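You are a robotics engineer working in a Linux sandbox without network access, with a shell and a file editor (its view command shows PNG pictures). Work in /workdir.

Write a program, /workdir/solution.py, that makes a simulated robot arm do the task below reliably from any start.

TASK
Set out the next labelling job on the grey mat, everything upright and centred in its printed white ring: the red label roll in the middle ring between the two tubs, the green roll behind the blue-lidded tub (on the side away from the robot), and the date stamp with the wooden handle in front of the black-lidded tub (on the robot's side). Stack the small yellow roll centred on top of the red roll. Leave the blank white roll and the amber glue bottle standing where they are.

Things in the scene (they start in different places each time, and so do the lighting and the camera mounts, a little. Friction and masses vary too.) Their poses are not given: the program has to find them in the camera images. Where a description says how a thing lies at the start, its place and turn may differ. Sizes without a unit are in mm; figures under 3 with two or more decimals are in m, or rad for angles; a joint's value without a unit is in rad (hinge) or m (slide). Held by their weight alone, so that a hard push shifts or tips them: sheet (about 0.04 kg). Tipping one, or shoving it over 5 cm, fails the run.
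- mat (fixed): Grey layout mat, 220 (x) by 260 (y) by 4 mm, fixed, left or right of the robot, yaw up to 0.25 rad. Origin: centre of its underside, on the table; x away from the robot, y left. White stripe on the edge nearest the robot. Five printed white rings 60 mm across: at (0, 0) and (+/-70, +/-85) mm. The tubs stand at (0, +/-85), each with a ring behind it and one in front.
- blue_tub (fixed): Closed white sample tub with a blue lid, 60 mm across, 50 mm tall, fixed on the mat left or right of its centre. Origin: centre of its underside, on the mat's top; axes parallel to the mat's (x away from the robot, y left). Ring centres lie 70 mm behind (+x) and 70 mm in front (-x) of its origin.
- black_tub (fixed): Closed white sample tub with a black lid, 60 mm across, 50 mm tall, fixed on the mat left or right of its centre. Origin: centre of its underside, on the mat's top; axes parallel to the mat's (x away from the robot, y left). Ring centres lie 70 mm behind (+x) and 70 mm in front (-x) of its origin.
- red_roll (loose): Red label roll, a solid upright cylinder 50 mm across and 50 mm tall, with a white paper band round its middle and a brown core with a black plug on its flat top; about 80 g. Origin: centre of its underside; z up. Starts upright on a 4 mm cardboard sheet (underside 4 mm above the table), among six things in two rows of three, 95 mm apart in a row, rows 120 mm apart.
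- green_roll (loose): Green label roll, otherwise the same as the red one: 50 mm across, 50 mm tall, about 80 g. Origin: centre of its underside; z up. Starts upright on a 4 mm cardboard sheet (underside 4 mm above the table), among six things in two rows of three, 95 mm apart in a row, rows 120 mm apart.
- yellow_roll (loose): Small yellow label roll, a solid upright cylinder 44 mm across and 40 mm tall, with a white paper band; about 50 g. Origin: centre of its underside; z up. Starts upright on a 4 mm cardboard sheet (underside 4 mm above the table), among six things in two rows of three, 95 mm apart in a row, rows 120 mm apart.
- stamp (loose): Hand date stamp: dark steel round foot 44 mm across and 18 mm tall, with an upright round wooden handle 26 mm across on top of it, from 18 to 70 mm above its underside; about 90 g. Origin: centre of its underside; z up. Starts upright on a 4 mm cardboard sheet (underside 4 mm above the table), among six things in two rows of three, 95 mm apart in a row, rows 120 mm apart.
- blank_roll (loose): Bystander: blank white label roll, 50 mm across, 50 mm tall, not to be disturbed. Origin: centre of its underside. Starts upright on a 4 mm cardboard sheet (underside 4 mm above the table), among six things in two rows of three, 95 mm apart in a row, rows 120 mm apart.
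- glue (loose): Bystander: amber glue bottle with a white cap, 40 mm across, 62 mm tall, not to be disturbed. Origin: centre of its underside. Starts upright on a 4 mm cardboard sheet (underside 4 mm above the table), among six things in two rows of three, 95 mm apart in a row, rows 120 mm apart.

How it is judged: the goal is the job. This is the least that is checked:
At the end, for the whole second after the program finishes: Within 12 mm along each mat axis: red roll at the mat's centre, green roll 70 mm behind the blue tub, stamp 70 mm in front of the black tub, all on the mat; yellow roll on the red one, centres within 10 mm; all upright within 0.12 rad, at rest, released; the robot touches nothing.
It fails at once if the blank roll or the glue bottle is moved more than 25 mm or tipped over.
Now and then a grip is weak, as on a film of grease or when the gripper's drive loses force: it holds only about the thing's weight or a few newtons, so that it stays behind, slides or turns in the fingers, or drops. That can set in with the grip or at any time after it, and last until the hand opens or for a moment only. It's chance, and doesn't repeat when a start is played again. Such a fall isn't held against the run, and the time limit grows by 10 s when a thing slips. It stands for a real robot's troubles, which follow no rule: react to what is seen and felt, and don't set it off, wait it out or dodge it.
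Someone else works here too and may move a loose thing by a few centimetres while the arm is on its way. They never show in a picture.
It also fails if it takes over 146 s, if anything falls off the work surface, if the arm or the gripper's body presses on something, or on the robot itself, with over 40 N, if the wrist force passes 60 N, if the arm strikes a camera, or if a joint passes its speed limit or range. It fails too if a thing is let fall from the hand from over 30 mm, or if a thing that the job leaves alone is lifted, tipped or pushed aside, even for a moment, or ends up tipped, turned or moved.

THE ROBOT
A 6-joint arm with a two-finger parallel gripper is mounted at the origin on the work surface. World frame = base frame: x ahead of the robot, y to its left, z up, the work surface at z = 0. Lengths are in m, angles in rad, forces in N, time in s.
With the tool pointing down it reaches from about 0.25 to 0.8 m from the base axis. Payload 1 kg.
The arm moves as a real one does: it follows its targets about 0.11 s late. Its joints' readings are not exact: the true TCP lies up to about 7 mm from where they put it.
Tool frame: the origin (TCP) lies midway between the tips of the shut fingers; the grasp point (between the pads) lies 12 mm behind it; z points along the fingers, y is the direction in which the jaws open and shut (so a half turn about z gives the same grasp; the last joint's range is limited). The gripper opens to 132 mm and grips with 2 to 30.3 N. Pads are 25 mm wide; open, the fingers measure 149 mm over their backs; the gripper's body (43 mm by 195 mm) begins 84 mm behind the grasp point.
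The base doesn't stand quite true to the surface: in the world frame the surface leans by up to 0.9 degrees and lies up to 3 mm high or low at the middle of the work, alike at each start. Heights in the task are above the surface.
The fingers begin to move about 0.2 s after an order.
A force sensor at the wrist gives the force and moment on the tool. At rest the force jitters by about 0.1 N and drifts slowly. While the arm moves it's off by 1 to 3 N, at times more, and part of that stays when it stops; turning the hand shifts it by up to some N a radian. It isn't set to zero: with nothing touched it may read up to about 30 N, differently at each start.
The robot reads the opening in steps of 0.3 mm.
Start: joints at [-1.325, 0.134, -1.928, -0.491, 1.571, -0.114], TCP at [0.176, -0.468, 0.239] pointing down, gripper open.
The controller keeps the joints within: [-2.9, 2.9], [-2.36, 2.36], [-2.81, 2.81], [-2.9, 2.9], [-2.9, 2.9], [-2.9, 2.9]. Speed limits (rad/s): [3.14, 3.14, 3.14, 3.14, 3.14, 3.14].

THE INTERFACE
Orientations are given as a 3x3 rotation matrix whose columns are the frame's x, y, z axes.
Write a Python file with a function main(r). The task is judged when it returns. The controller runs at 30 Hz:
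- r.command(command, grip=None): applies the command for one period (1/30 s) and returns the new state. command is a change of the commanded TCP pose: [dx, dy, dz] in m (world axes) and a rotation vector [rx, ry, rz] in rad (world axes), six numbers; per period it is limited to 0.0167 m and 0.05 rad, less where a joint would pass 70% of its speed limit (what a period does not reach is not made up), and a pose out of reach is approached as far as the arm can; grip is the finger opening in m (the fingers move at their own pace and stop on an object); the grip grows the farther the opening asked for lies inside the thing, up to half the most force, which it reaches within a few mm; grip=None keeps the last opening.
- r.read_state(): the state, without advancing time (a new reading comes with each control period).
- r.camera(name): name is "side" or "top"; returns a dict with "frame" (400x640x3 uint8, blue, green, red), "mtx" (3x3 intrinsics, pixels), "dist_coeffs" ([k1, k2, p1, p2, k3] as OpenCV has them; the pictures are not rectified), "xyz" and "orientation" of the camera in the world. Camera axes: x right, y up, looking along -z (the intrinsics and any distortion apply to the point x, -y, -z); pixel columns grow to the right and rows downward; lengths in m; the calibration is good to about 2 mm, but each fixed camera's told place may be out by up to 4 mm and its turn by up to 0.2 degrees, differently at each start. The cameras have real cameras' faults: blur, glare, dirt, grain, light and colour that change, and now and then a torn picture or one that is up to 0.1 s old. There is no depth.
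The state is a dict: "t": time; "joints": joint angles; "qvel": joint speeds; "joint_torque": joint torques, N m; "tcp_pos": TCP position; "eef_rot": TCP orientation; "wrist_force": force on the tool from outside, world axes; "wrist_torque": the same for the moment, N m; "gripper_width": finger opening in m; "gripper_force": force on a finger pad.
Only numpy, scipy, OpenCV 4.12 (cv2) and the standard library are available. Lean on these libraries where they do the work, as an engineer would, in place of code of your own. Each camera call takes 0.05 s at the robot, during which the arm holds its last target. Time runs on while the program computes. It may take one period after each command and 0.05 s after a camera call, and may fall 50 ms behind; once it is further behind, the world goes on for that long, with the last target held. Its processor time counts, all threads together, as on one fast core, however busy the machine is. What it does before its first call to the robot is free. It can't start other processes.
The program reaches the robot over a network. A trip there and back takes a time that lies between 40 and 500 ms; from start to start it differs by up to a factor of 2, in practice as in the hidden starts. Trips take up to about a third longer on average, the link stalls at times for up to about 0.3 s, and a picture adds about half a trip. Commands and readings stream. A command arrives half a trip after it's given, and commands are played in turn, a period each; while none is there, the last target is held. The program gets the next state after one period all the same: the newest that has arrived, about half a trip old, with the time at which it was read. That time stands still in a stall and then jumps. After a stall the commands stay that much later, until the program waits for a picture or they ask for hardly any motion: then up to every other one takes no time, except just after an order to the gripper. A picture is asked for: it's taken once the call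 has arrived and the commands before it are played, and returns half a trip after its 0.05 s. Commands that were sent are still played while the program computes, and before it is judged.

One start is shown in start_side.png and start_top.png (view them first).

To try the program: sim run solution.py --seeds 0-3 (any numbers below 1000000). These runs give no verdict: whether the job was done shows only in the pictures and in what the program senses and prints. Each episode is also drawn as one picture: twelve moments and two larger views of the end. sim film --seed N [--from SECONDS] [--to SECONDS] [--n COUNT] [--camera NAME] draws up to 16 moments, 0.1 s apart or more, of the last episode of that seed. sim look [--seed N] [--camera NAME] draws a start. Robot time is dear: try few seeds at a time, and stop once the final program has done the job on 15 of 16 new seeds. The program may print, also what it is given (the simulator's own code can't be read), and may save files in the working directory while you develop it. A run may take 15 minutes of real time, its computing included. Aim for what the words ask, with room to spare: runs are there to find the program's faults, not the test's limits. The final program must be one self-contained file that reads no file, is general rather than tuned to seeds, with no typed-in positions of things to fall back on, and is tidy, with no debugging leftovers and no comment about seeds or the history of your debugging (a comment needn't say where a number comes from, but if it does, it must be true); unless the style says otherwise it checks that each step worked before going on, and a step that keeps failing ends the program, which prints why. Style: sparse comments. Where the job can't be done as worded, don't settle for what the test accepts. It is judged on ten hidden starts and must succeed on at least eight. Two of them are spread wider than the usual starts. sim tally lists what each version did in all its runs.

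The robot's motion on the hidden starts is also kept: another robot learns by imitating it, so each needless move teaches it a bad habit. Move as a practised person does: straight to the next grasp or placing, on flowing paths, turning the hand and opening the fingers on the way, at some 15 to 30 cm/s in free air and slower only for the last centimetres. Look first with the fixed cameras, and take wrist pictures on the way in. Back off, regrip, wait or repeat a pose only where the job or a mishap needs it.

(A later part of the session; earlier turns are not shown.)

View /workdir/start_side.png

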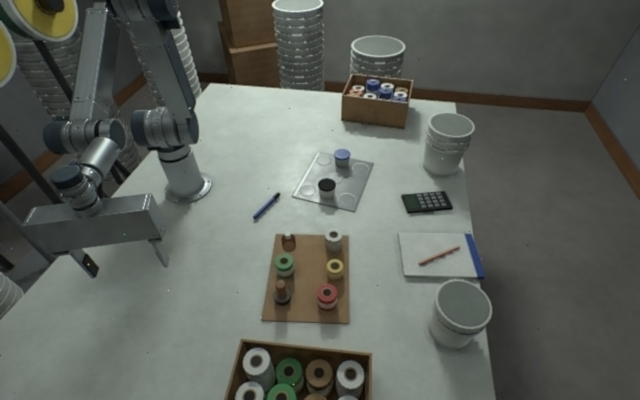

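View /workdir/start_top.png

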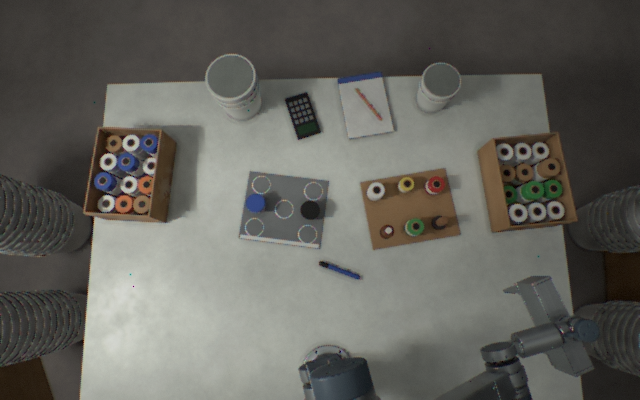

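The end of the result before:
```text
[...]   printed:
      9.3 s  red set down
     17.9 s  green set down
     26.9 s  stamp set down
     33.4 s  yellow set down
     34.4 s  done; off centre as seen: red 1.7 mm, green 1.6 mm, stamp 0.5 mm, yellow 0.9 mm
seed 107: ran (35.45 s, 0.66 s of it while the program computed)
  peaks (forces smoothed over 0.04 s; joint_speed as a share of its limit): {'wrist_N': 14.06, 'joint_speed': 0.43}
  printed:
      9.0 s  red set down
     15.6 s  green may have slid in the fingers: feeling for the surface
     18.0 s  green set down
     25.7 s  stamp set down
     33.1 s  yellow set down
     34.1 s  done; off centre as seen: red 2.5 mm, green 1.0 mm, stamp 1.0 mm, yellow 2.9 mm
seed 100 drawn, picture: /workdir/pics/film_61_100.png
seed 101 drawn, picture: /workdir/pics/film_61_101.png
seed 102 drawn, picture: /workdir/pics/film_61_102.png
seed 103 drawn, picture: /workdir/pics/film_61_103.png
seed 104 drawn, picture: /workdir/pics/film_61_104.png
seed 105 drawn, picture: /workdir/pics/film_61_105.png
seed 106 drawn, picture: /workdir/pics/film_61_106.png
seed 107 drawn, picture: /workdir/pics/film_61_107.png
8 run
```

```bash
cd /workdir && sim run solution.py --seeds 108-115
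```

View /workdir/pics/film_61_101.png

```text
seed 108: ran (33.93 s, 0.73 s of it while the program computed)
  peaks (forces smoothed over 0.04 s; joint_speed as a share of its limit): {'wrist_N': 5.66, 'joint_speed': 0.35}
  printed:
      8.5 s  red set down
     17.1 s  green set down
     24.3 s  stamp set down
     31.6 s  yellow set down
     32.6 s  done; off centre as seen: red 2.9 mm, green 4.1 mm, stamp 3.1 mm, yellow 2.4 mm
seed 109: ran (41.32 s, 1.02 s of it while the program computed)
  peaks (forces smoothed over 0.04 s; joint_speed as a share of its limit): {'wrist_N': 3.18, 'joint_speed': 0.36}
  printed:
      9.2 s  red set down
     16.6 s  green set down
     24.3 s  stamp set down
     28.7 s  yellow stayed behind
     33.7 s  yellow set down
     38.9 s  yellow set down
     39.9 s  done; off centre as seen: red 1.9 mm, green 1.0 mm, stamp 1.3 mm, yellow 4.7 mm
seed 110: ran (38.7 s, 0.62 s of it while the program computed)
  peaks (forces smoothed over 0.04 s; joint_speed as a share of its limit): {'wrist_N': 17.88, 'joint_speed': 0.31}
  printed:
      9.3 s  red set down
     13.7 s  the grip on green is weak: putting it back
     19.0 s  green set down
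     27.3 s  stamp set down
     36.4 s  yellow set down
     37.3 s  done; off centre as seen: red 0.7 mm, green 4.9 mm, stamp 2.4 mm, yellow 1.2 mm
seed 111: ran (30.37 s, 0.88 s of it while the program computed)
  peaks (forces smoothed over 0.04 s; joint_speed as a share of its limit): {'wrist_N': 14.75, 'joint_speed': 0.38}
  printed:
      7.9 s  red set down
     14.9 s  green set down
     21.6 s  stamp set down
     28.0 s  yellow set down
     29.0 s  done; off centre as seen: red 2.4 mm, green 0.3 mm, stamp 1.5 mm, yellow 2.6 mm
seed 112: ran (34.48 s, 0.75 s of it while the program computed)
  peaks (forces smoothed over 0.04 s; joint_speed as a share of its limit): {'wrist_N': 9.29, 'joint_speed': 0.34}
  printed:
      8.5 s  red set down
     16.2 s  green set down
     24.5 s  stamp set down
     32.2 s  yellow set down
     33.1 s  done; off centre as seen: red 4.5 mm, green 3.8 mm, stamp 2.8 mm, yellow 1.7 mm
seed 113: ran (35.61 s, 0.8 s of it while the program computed)
  peaks (forces smoothed over 0.04 s; joint_speed as a share of its limit): {'wrist_N': 3.6, 'joint_speed': 0.45}
  printed:
      8.8 s  red set down
     16.6 s  green set down
     24.5 s  stamp set down
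     33.3 s  yellow set down
     34.2 s  done; off centre as seen: red 3.4 mm, green 2.4 mm, stamp 1.6 mm, yellow 2.6 mm
seed 114: ran (33.75 s, 0.9 s of it while the program computed)
  peaks (forces smoothed over 0.04 s; joint_speed as a share of its limit): {'wrist_N': 5.57, 'joint_speed': 0.41}
  printed:
      9.2 s  red set down
     16.1 s  green set down
     23.7 s  stamp set down
     31.5 s  yellow set down
     32.4 s  done; off centre as seen: red 1.9 mm, green 1.6 mm, stamp 1.4 mm, yellow 1.6 mm
seed 115: ran (35.03 s, 0.95 s of it while the program computed)
  peaks (forces smoothed over 0.04 s; joint_speed as a share of its limit): {'wrist_N': 17.24, 'joint_speed': 0.41}
  printed:
      9.7 s  red set down
     16.3 s  green set down
     23.9 s  stamp set down
     26.3 s  yellow is 69 mm from where it was
     27.3 s  yellow is 69 mm from where it was
     32.8 s  yellow set down
     33.6 s  done; off centre as seen: red 1.5 mm, green 2.2 mm, stamp 3.4 mm, yellow 1.6 mm
seed 108 drawn, picture: /workdir/pics/film_69_108.png
seed 109 drawn, picture: /workdir/pics/film_69_109.png
seed 110 drawn, picture: /workdir/pics/film_69_110.png
seed 111 drawn, picture: /workdir/pics/film_69_111.png
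seed 112 drawn, picture: /workdir/pics/film_69_112.png
seed 113 drawn, picture: /workdir/pics/film_69_113.png
seed 114 drawn, picture: /workdir/pics/film_69_114.png
seed 115 drawn, picture: /workdir/pics/film_69_115.png
8 run
```

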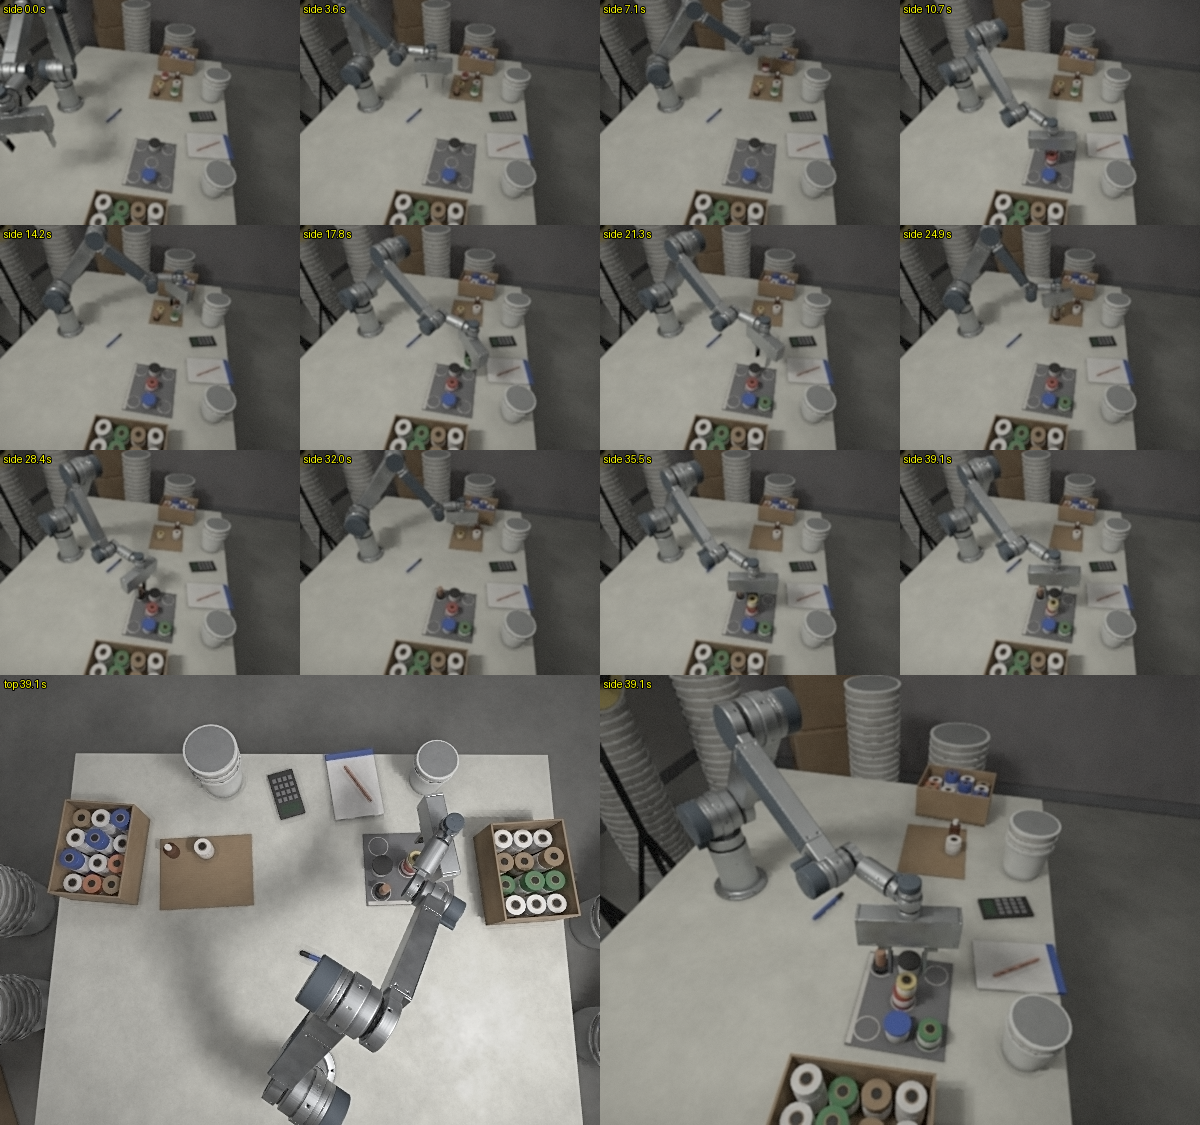

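```bash
cd /workdir && sim film --seed 115 --from 24.5 --to 30.5 --n 12 --camera side; sim film --seed 109 --from 27 --to 40 --n 16 --camera side; cat dev_tail.py
```

View /workdir/pics/film_69_115.png

View /workdir/pics/film_69_109.png

```text
picture: /workdir/pics/part_1_115.png
picture: /workdir/pics/part_2_109.png

import pickle, os
np.set_printoptions(precision=1,suppress=True,linewidth=200)
def DBG(s): print('      .',s)
_main=main
class Rec:
    def __init__(s,r): s.r=r; s.f=None; s.buf=[]
    def read_state(s): return s.r.read_state()
    def flush(s):
        if s.f:
            for b in s.buf: pickle.dump(b,s.f)
            s.f.flush(); s.buf=[]
    def command(s,c,g=None):
        st=s.r.command(c,g); s.buf.append(('cmd',c,g,st))
        if len(s.buf)>10: s.flush()
        return st
    def camera(s,n):
        c=s.r.camera(n)
        if s.f is None:
            tag='%05d'%(int(abs(c['xyz'][0])*1e7)%100000); print('log',tag); s.f=open(f'd/r{tag}.pkl','wb')
        s.buf.append(('cam',n,c,s.r.read_state())); s.flush(); return c
def main(r):
    R=Rec(r)
    try: _main(R)
    finally: R.flush()
```

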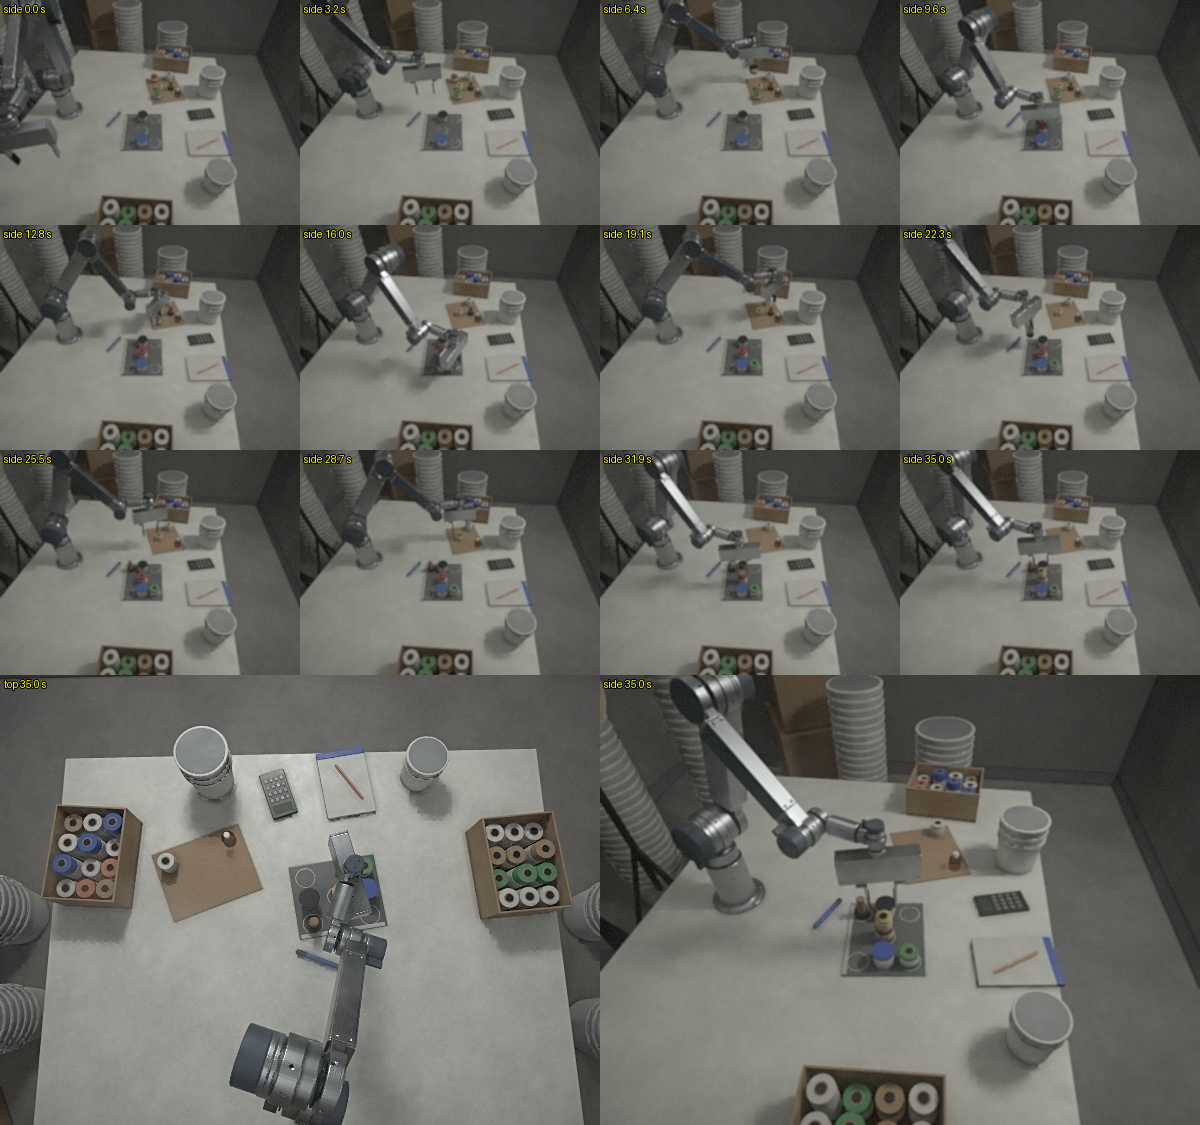

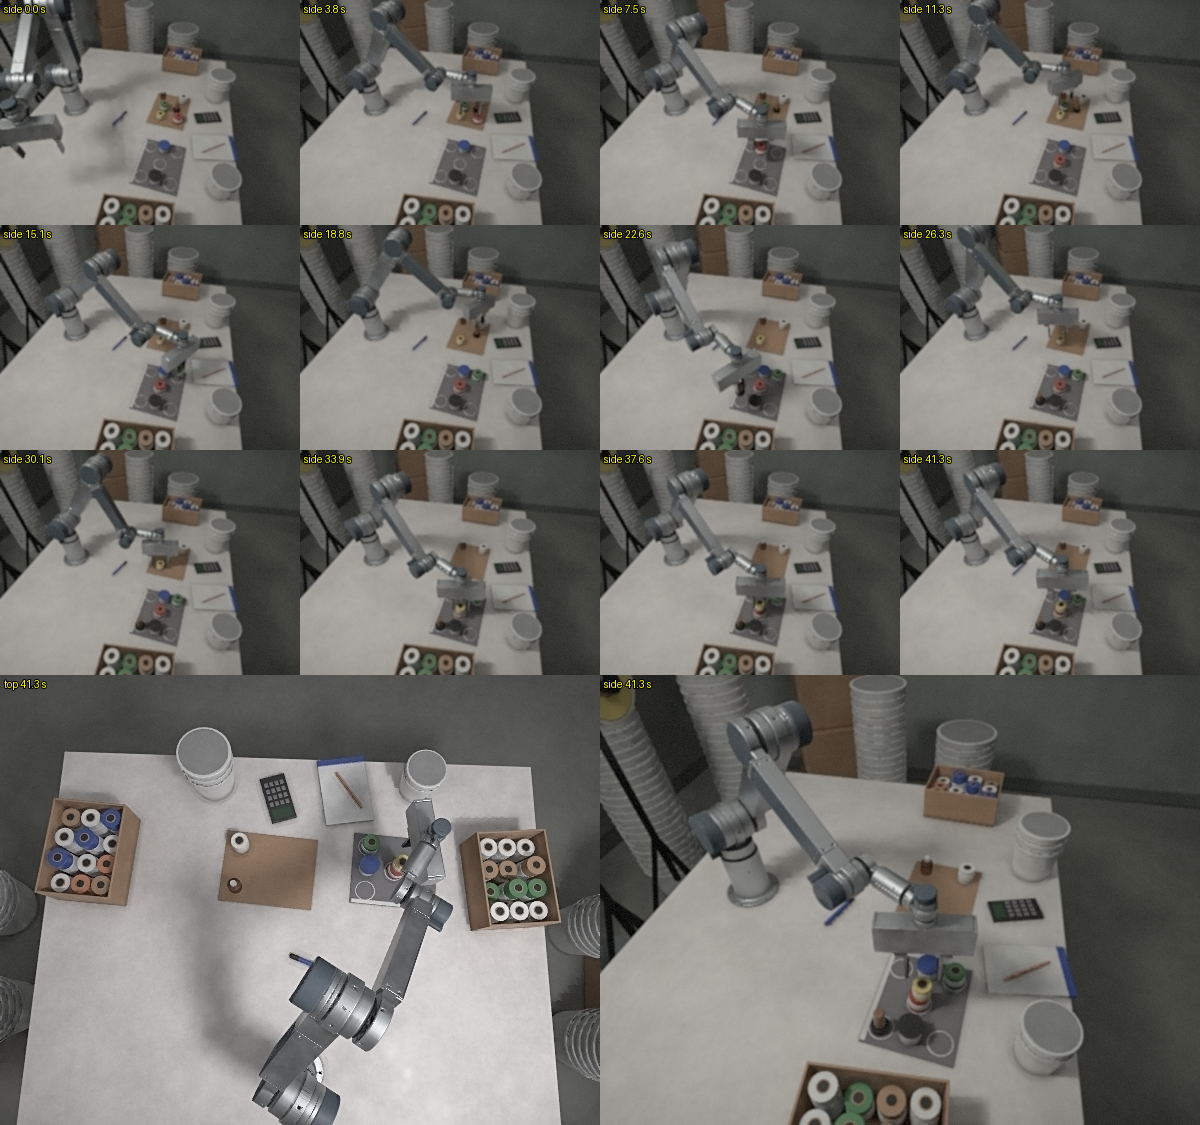

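View /workdir/pics/part_1_115.png

View /workdir/pics/part_2_109.png

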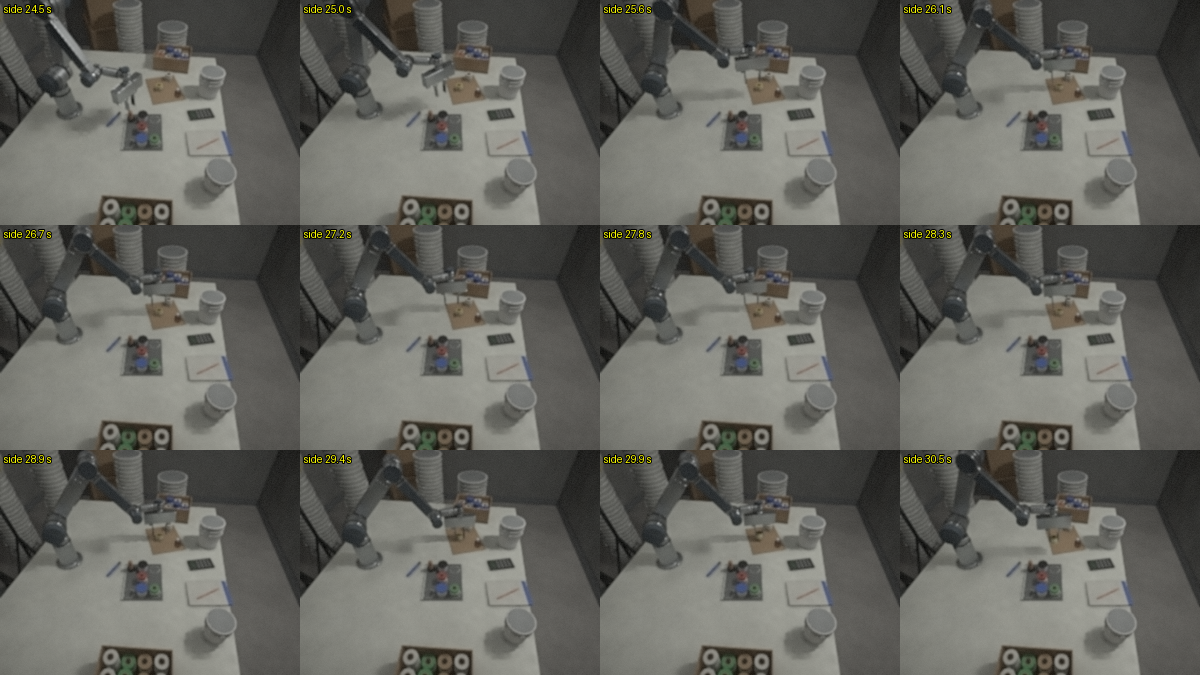

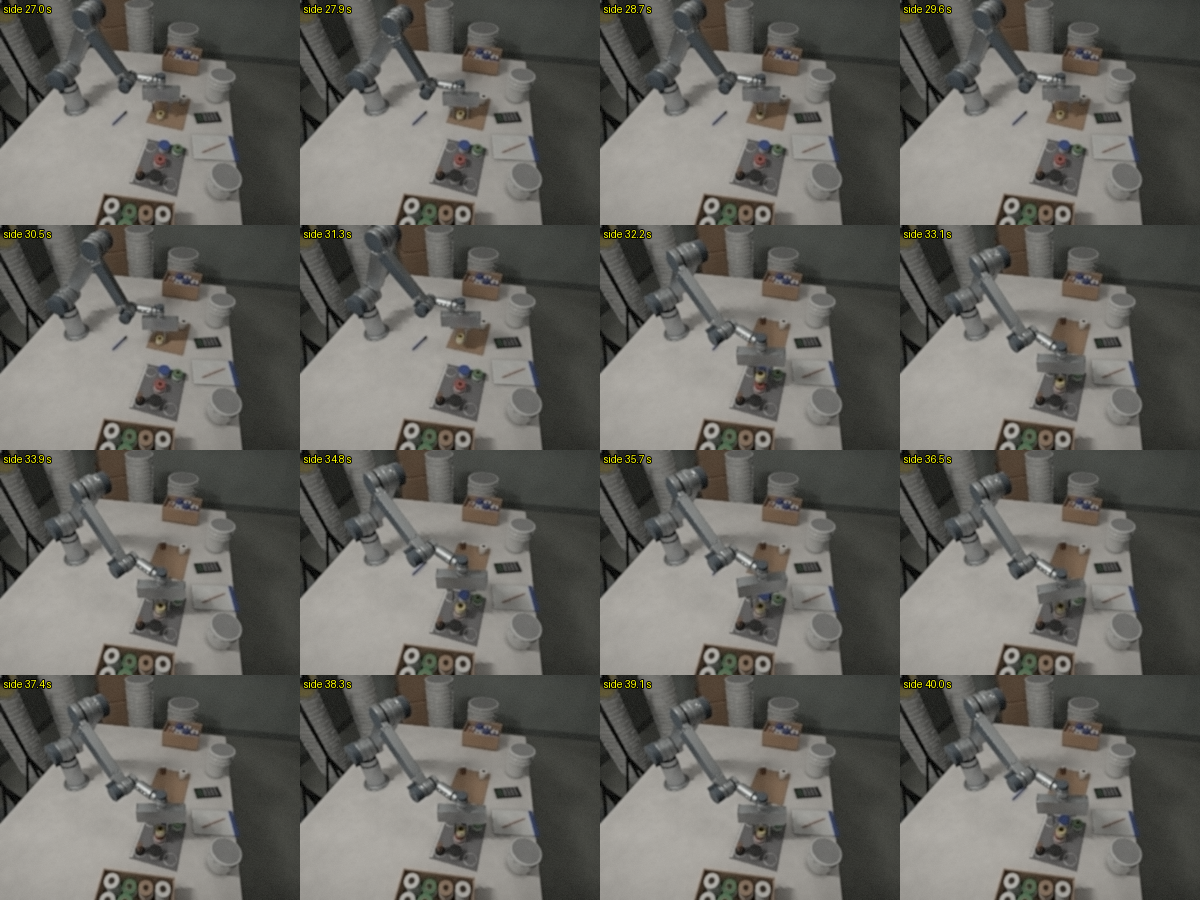

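```bash
cd /workdir && python - <<'EOF'
import cv2, glob, numpy as np
for k,seeds in enumerate((range(100,108),range(108,116))):
    tiles=[]
    for s in seeds:
        im=cv2.imread(glob.glob(f'pics/film_*_{s}.png')[0])
        t=cv2.resize(im[790:1090,790:1050],None,fx=1.7,fy=1.7,interpolation=cv2.INTER_CUBIC)
        cv2.putText(t,str(s),(5,25),0,0.8,(0,255,255),2); tiles.append(t)
    cv2.imwrite(f'ends{k}.png',np.vstack([np.hstack(tiles[:4]),np.hstack(tiles[4:])]))
EOF
sim tally
```

View /workdir/ends0.png

View /workdir/ends1.png

```text
versions 1-4: 17 runs
version 5, dev.py: 8 runs, on seeds 3-10; peak wrist force 11 N, highest fall 1 mm, largest shift of a thing to be left alone 0 mm
version 6, dev.py: 6 runs, on seeds 4,6,8,11-13; peak wrist force 18 N, highest fall 0 mm, largest shift of a thing to be left alone 0 mm
version 7, tip.py: 1 runs, on seeds 2; peak wrist force 27 N, highest fall 0 mm, largest shift of a thing to be left alone 0 mm
version 8, tip.py: 1 runs, on seeds 7; peak wrist force 27 N, highest fall 0 mm, largest shift of a thing to be left alone 0 mm
version 9, tip.py: 1 runs, on seeds 5; peak wrist force 18 N, highest fall 0 mm, largest shift of a thing to be left alone 2 mm
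version 10, tip.py: 1 runs, on seeds 5; peak wrist force 14 N, highest fall 0 mm, largest shift of a thing to be left alone 0 mm
version 11, tip.py: 1 runs, on seeds 3; peak wrist force 7 N, highest fall 0 mm, largest shift of a thing to be left alone 0 mm
version 12, tip.py: 1 runs, on seeds 3; peak wrist force 1 N, highest fall 0 mm, largest shift of a thing to be left alone 0 mm
version 13, dev.py: 8 runs, on seeds 11,14-20; peak wrist force 28 N, highest fall 0 mm, largest shift of a thing to be left alone 0 mm
version 14, tip.py: 1 runs, on seeds 3; peak wrist force 12 N, highest fall 0 mm, largest shift of a thing to be left alone 0 mm
version 15, dev.py: 7 runs, on seeds 21-27; peak wrist force 12 N, highest fall 0 mm, largest shift of a thing to be left alone 0 mm
version 16, solution.py as it stands: 16 runs, on seeds 100-115; peak wrist force 18 N, highest fall 0 mm, largest shift of a thing to be left alone 0 mm
```

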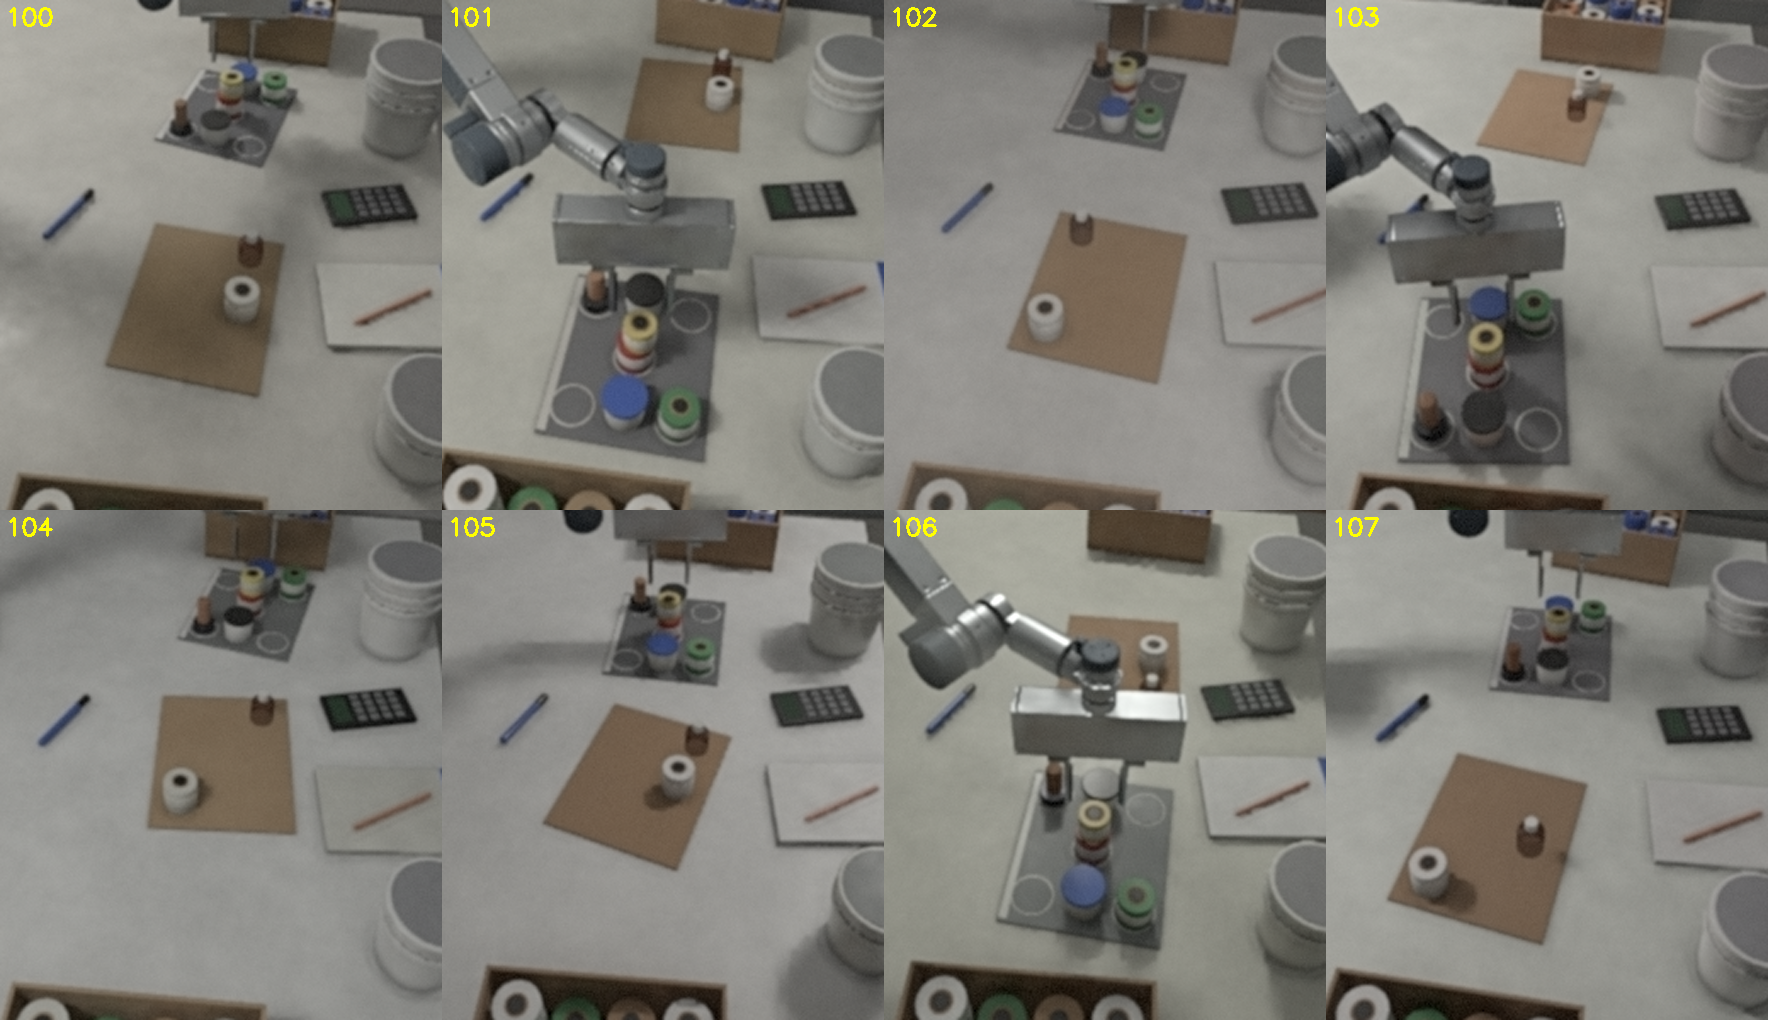

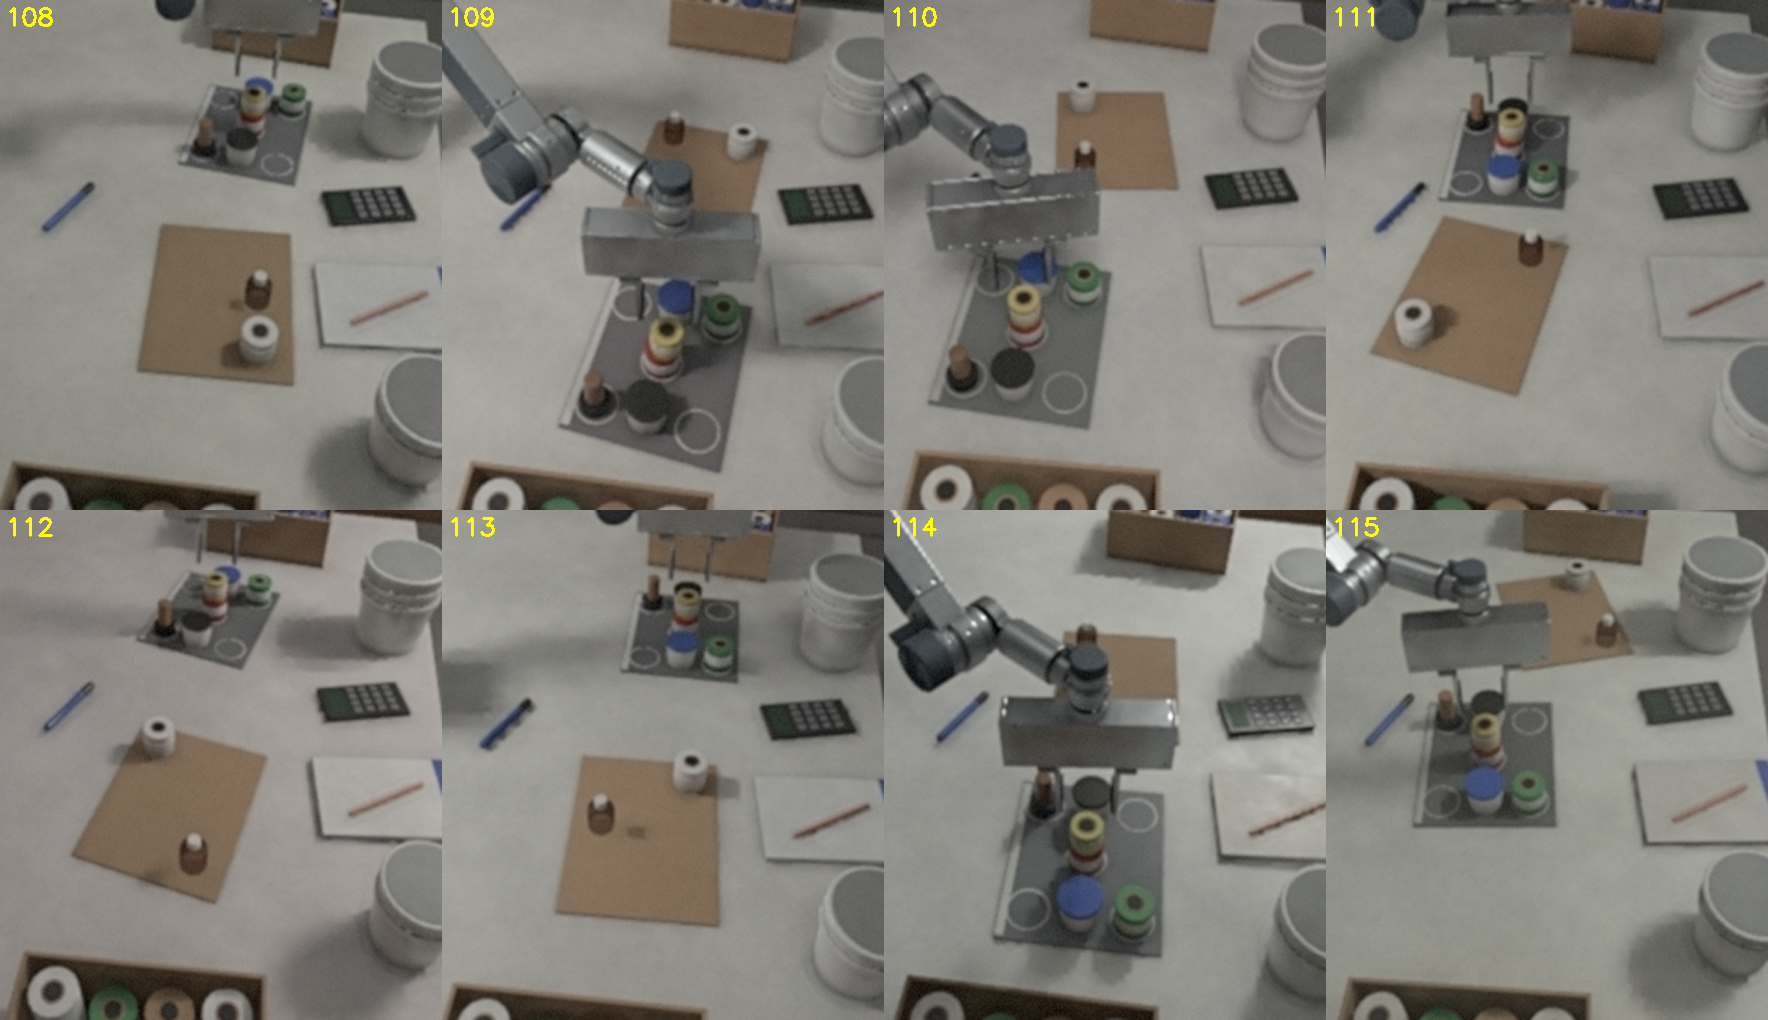

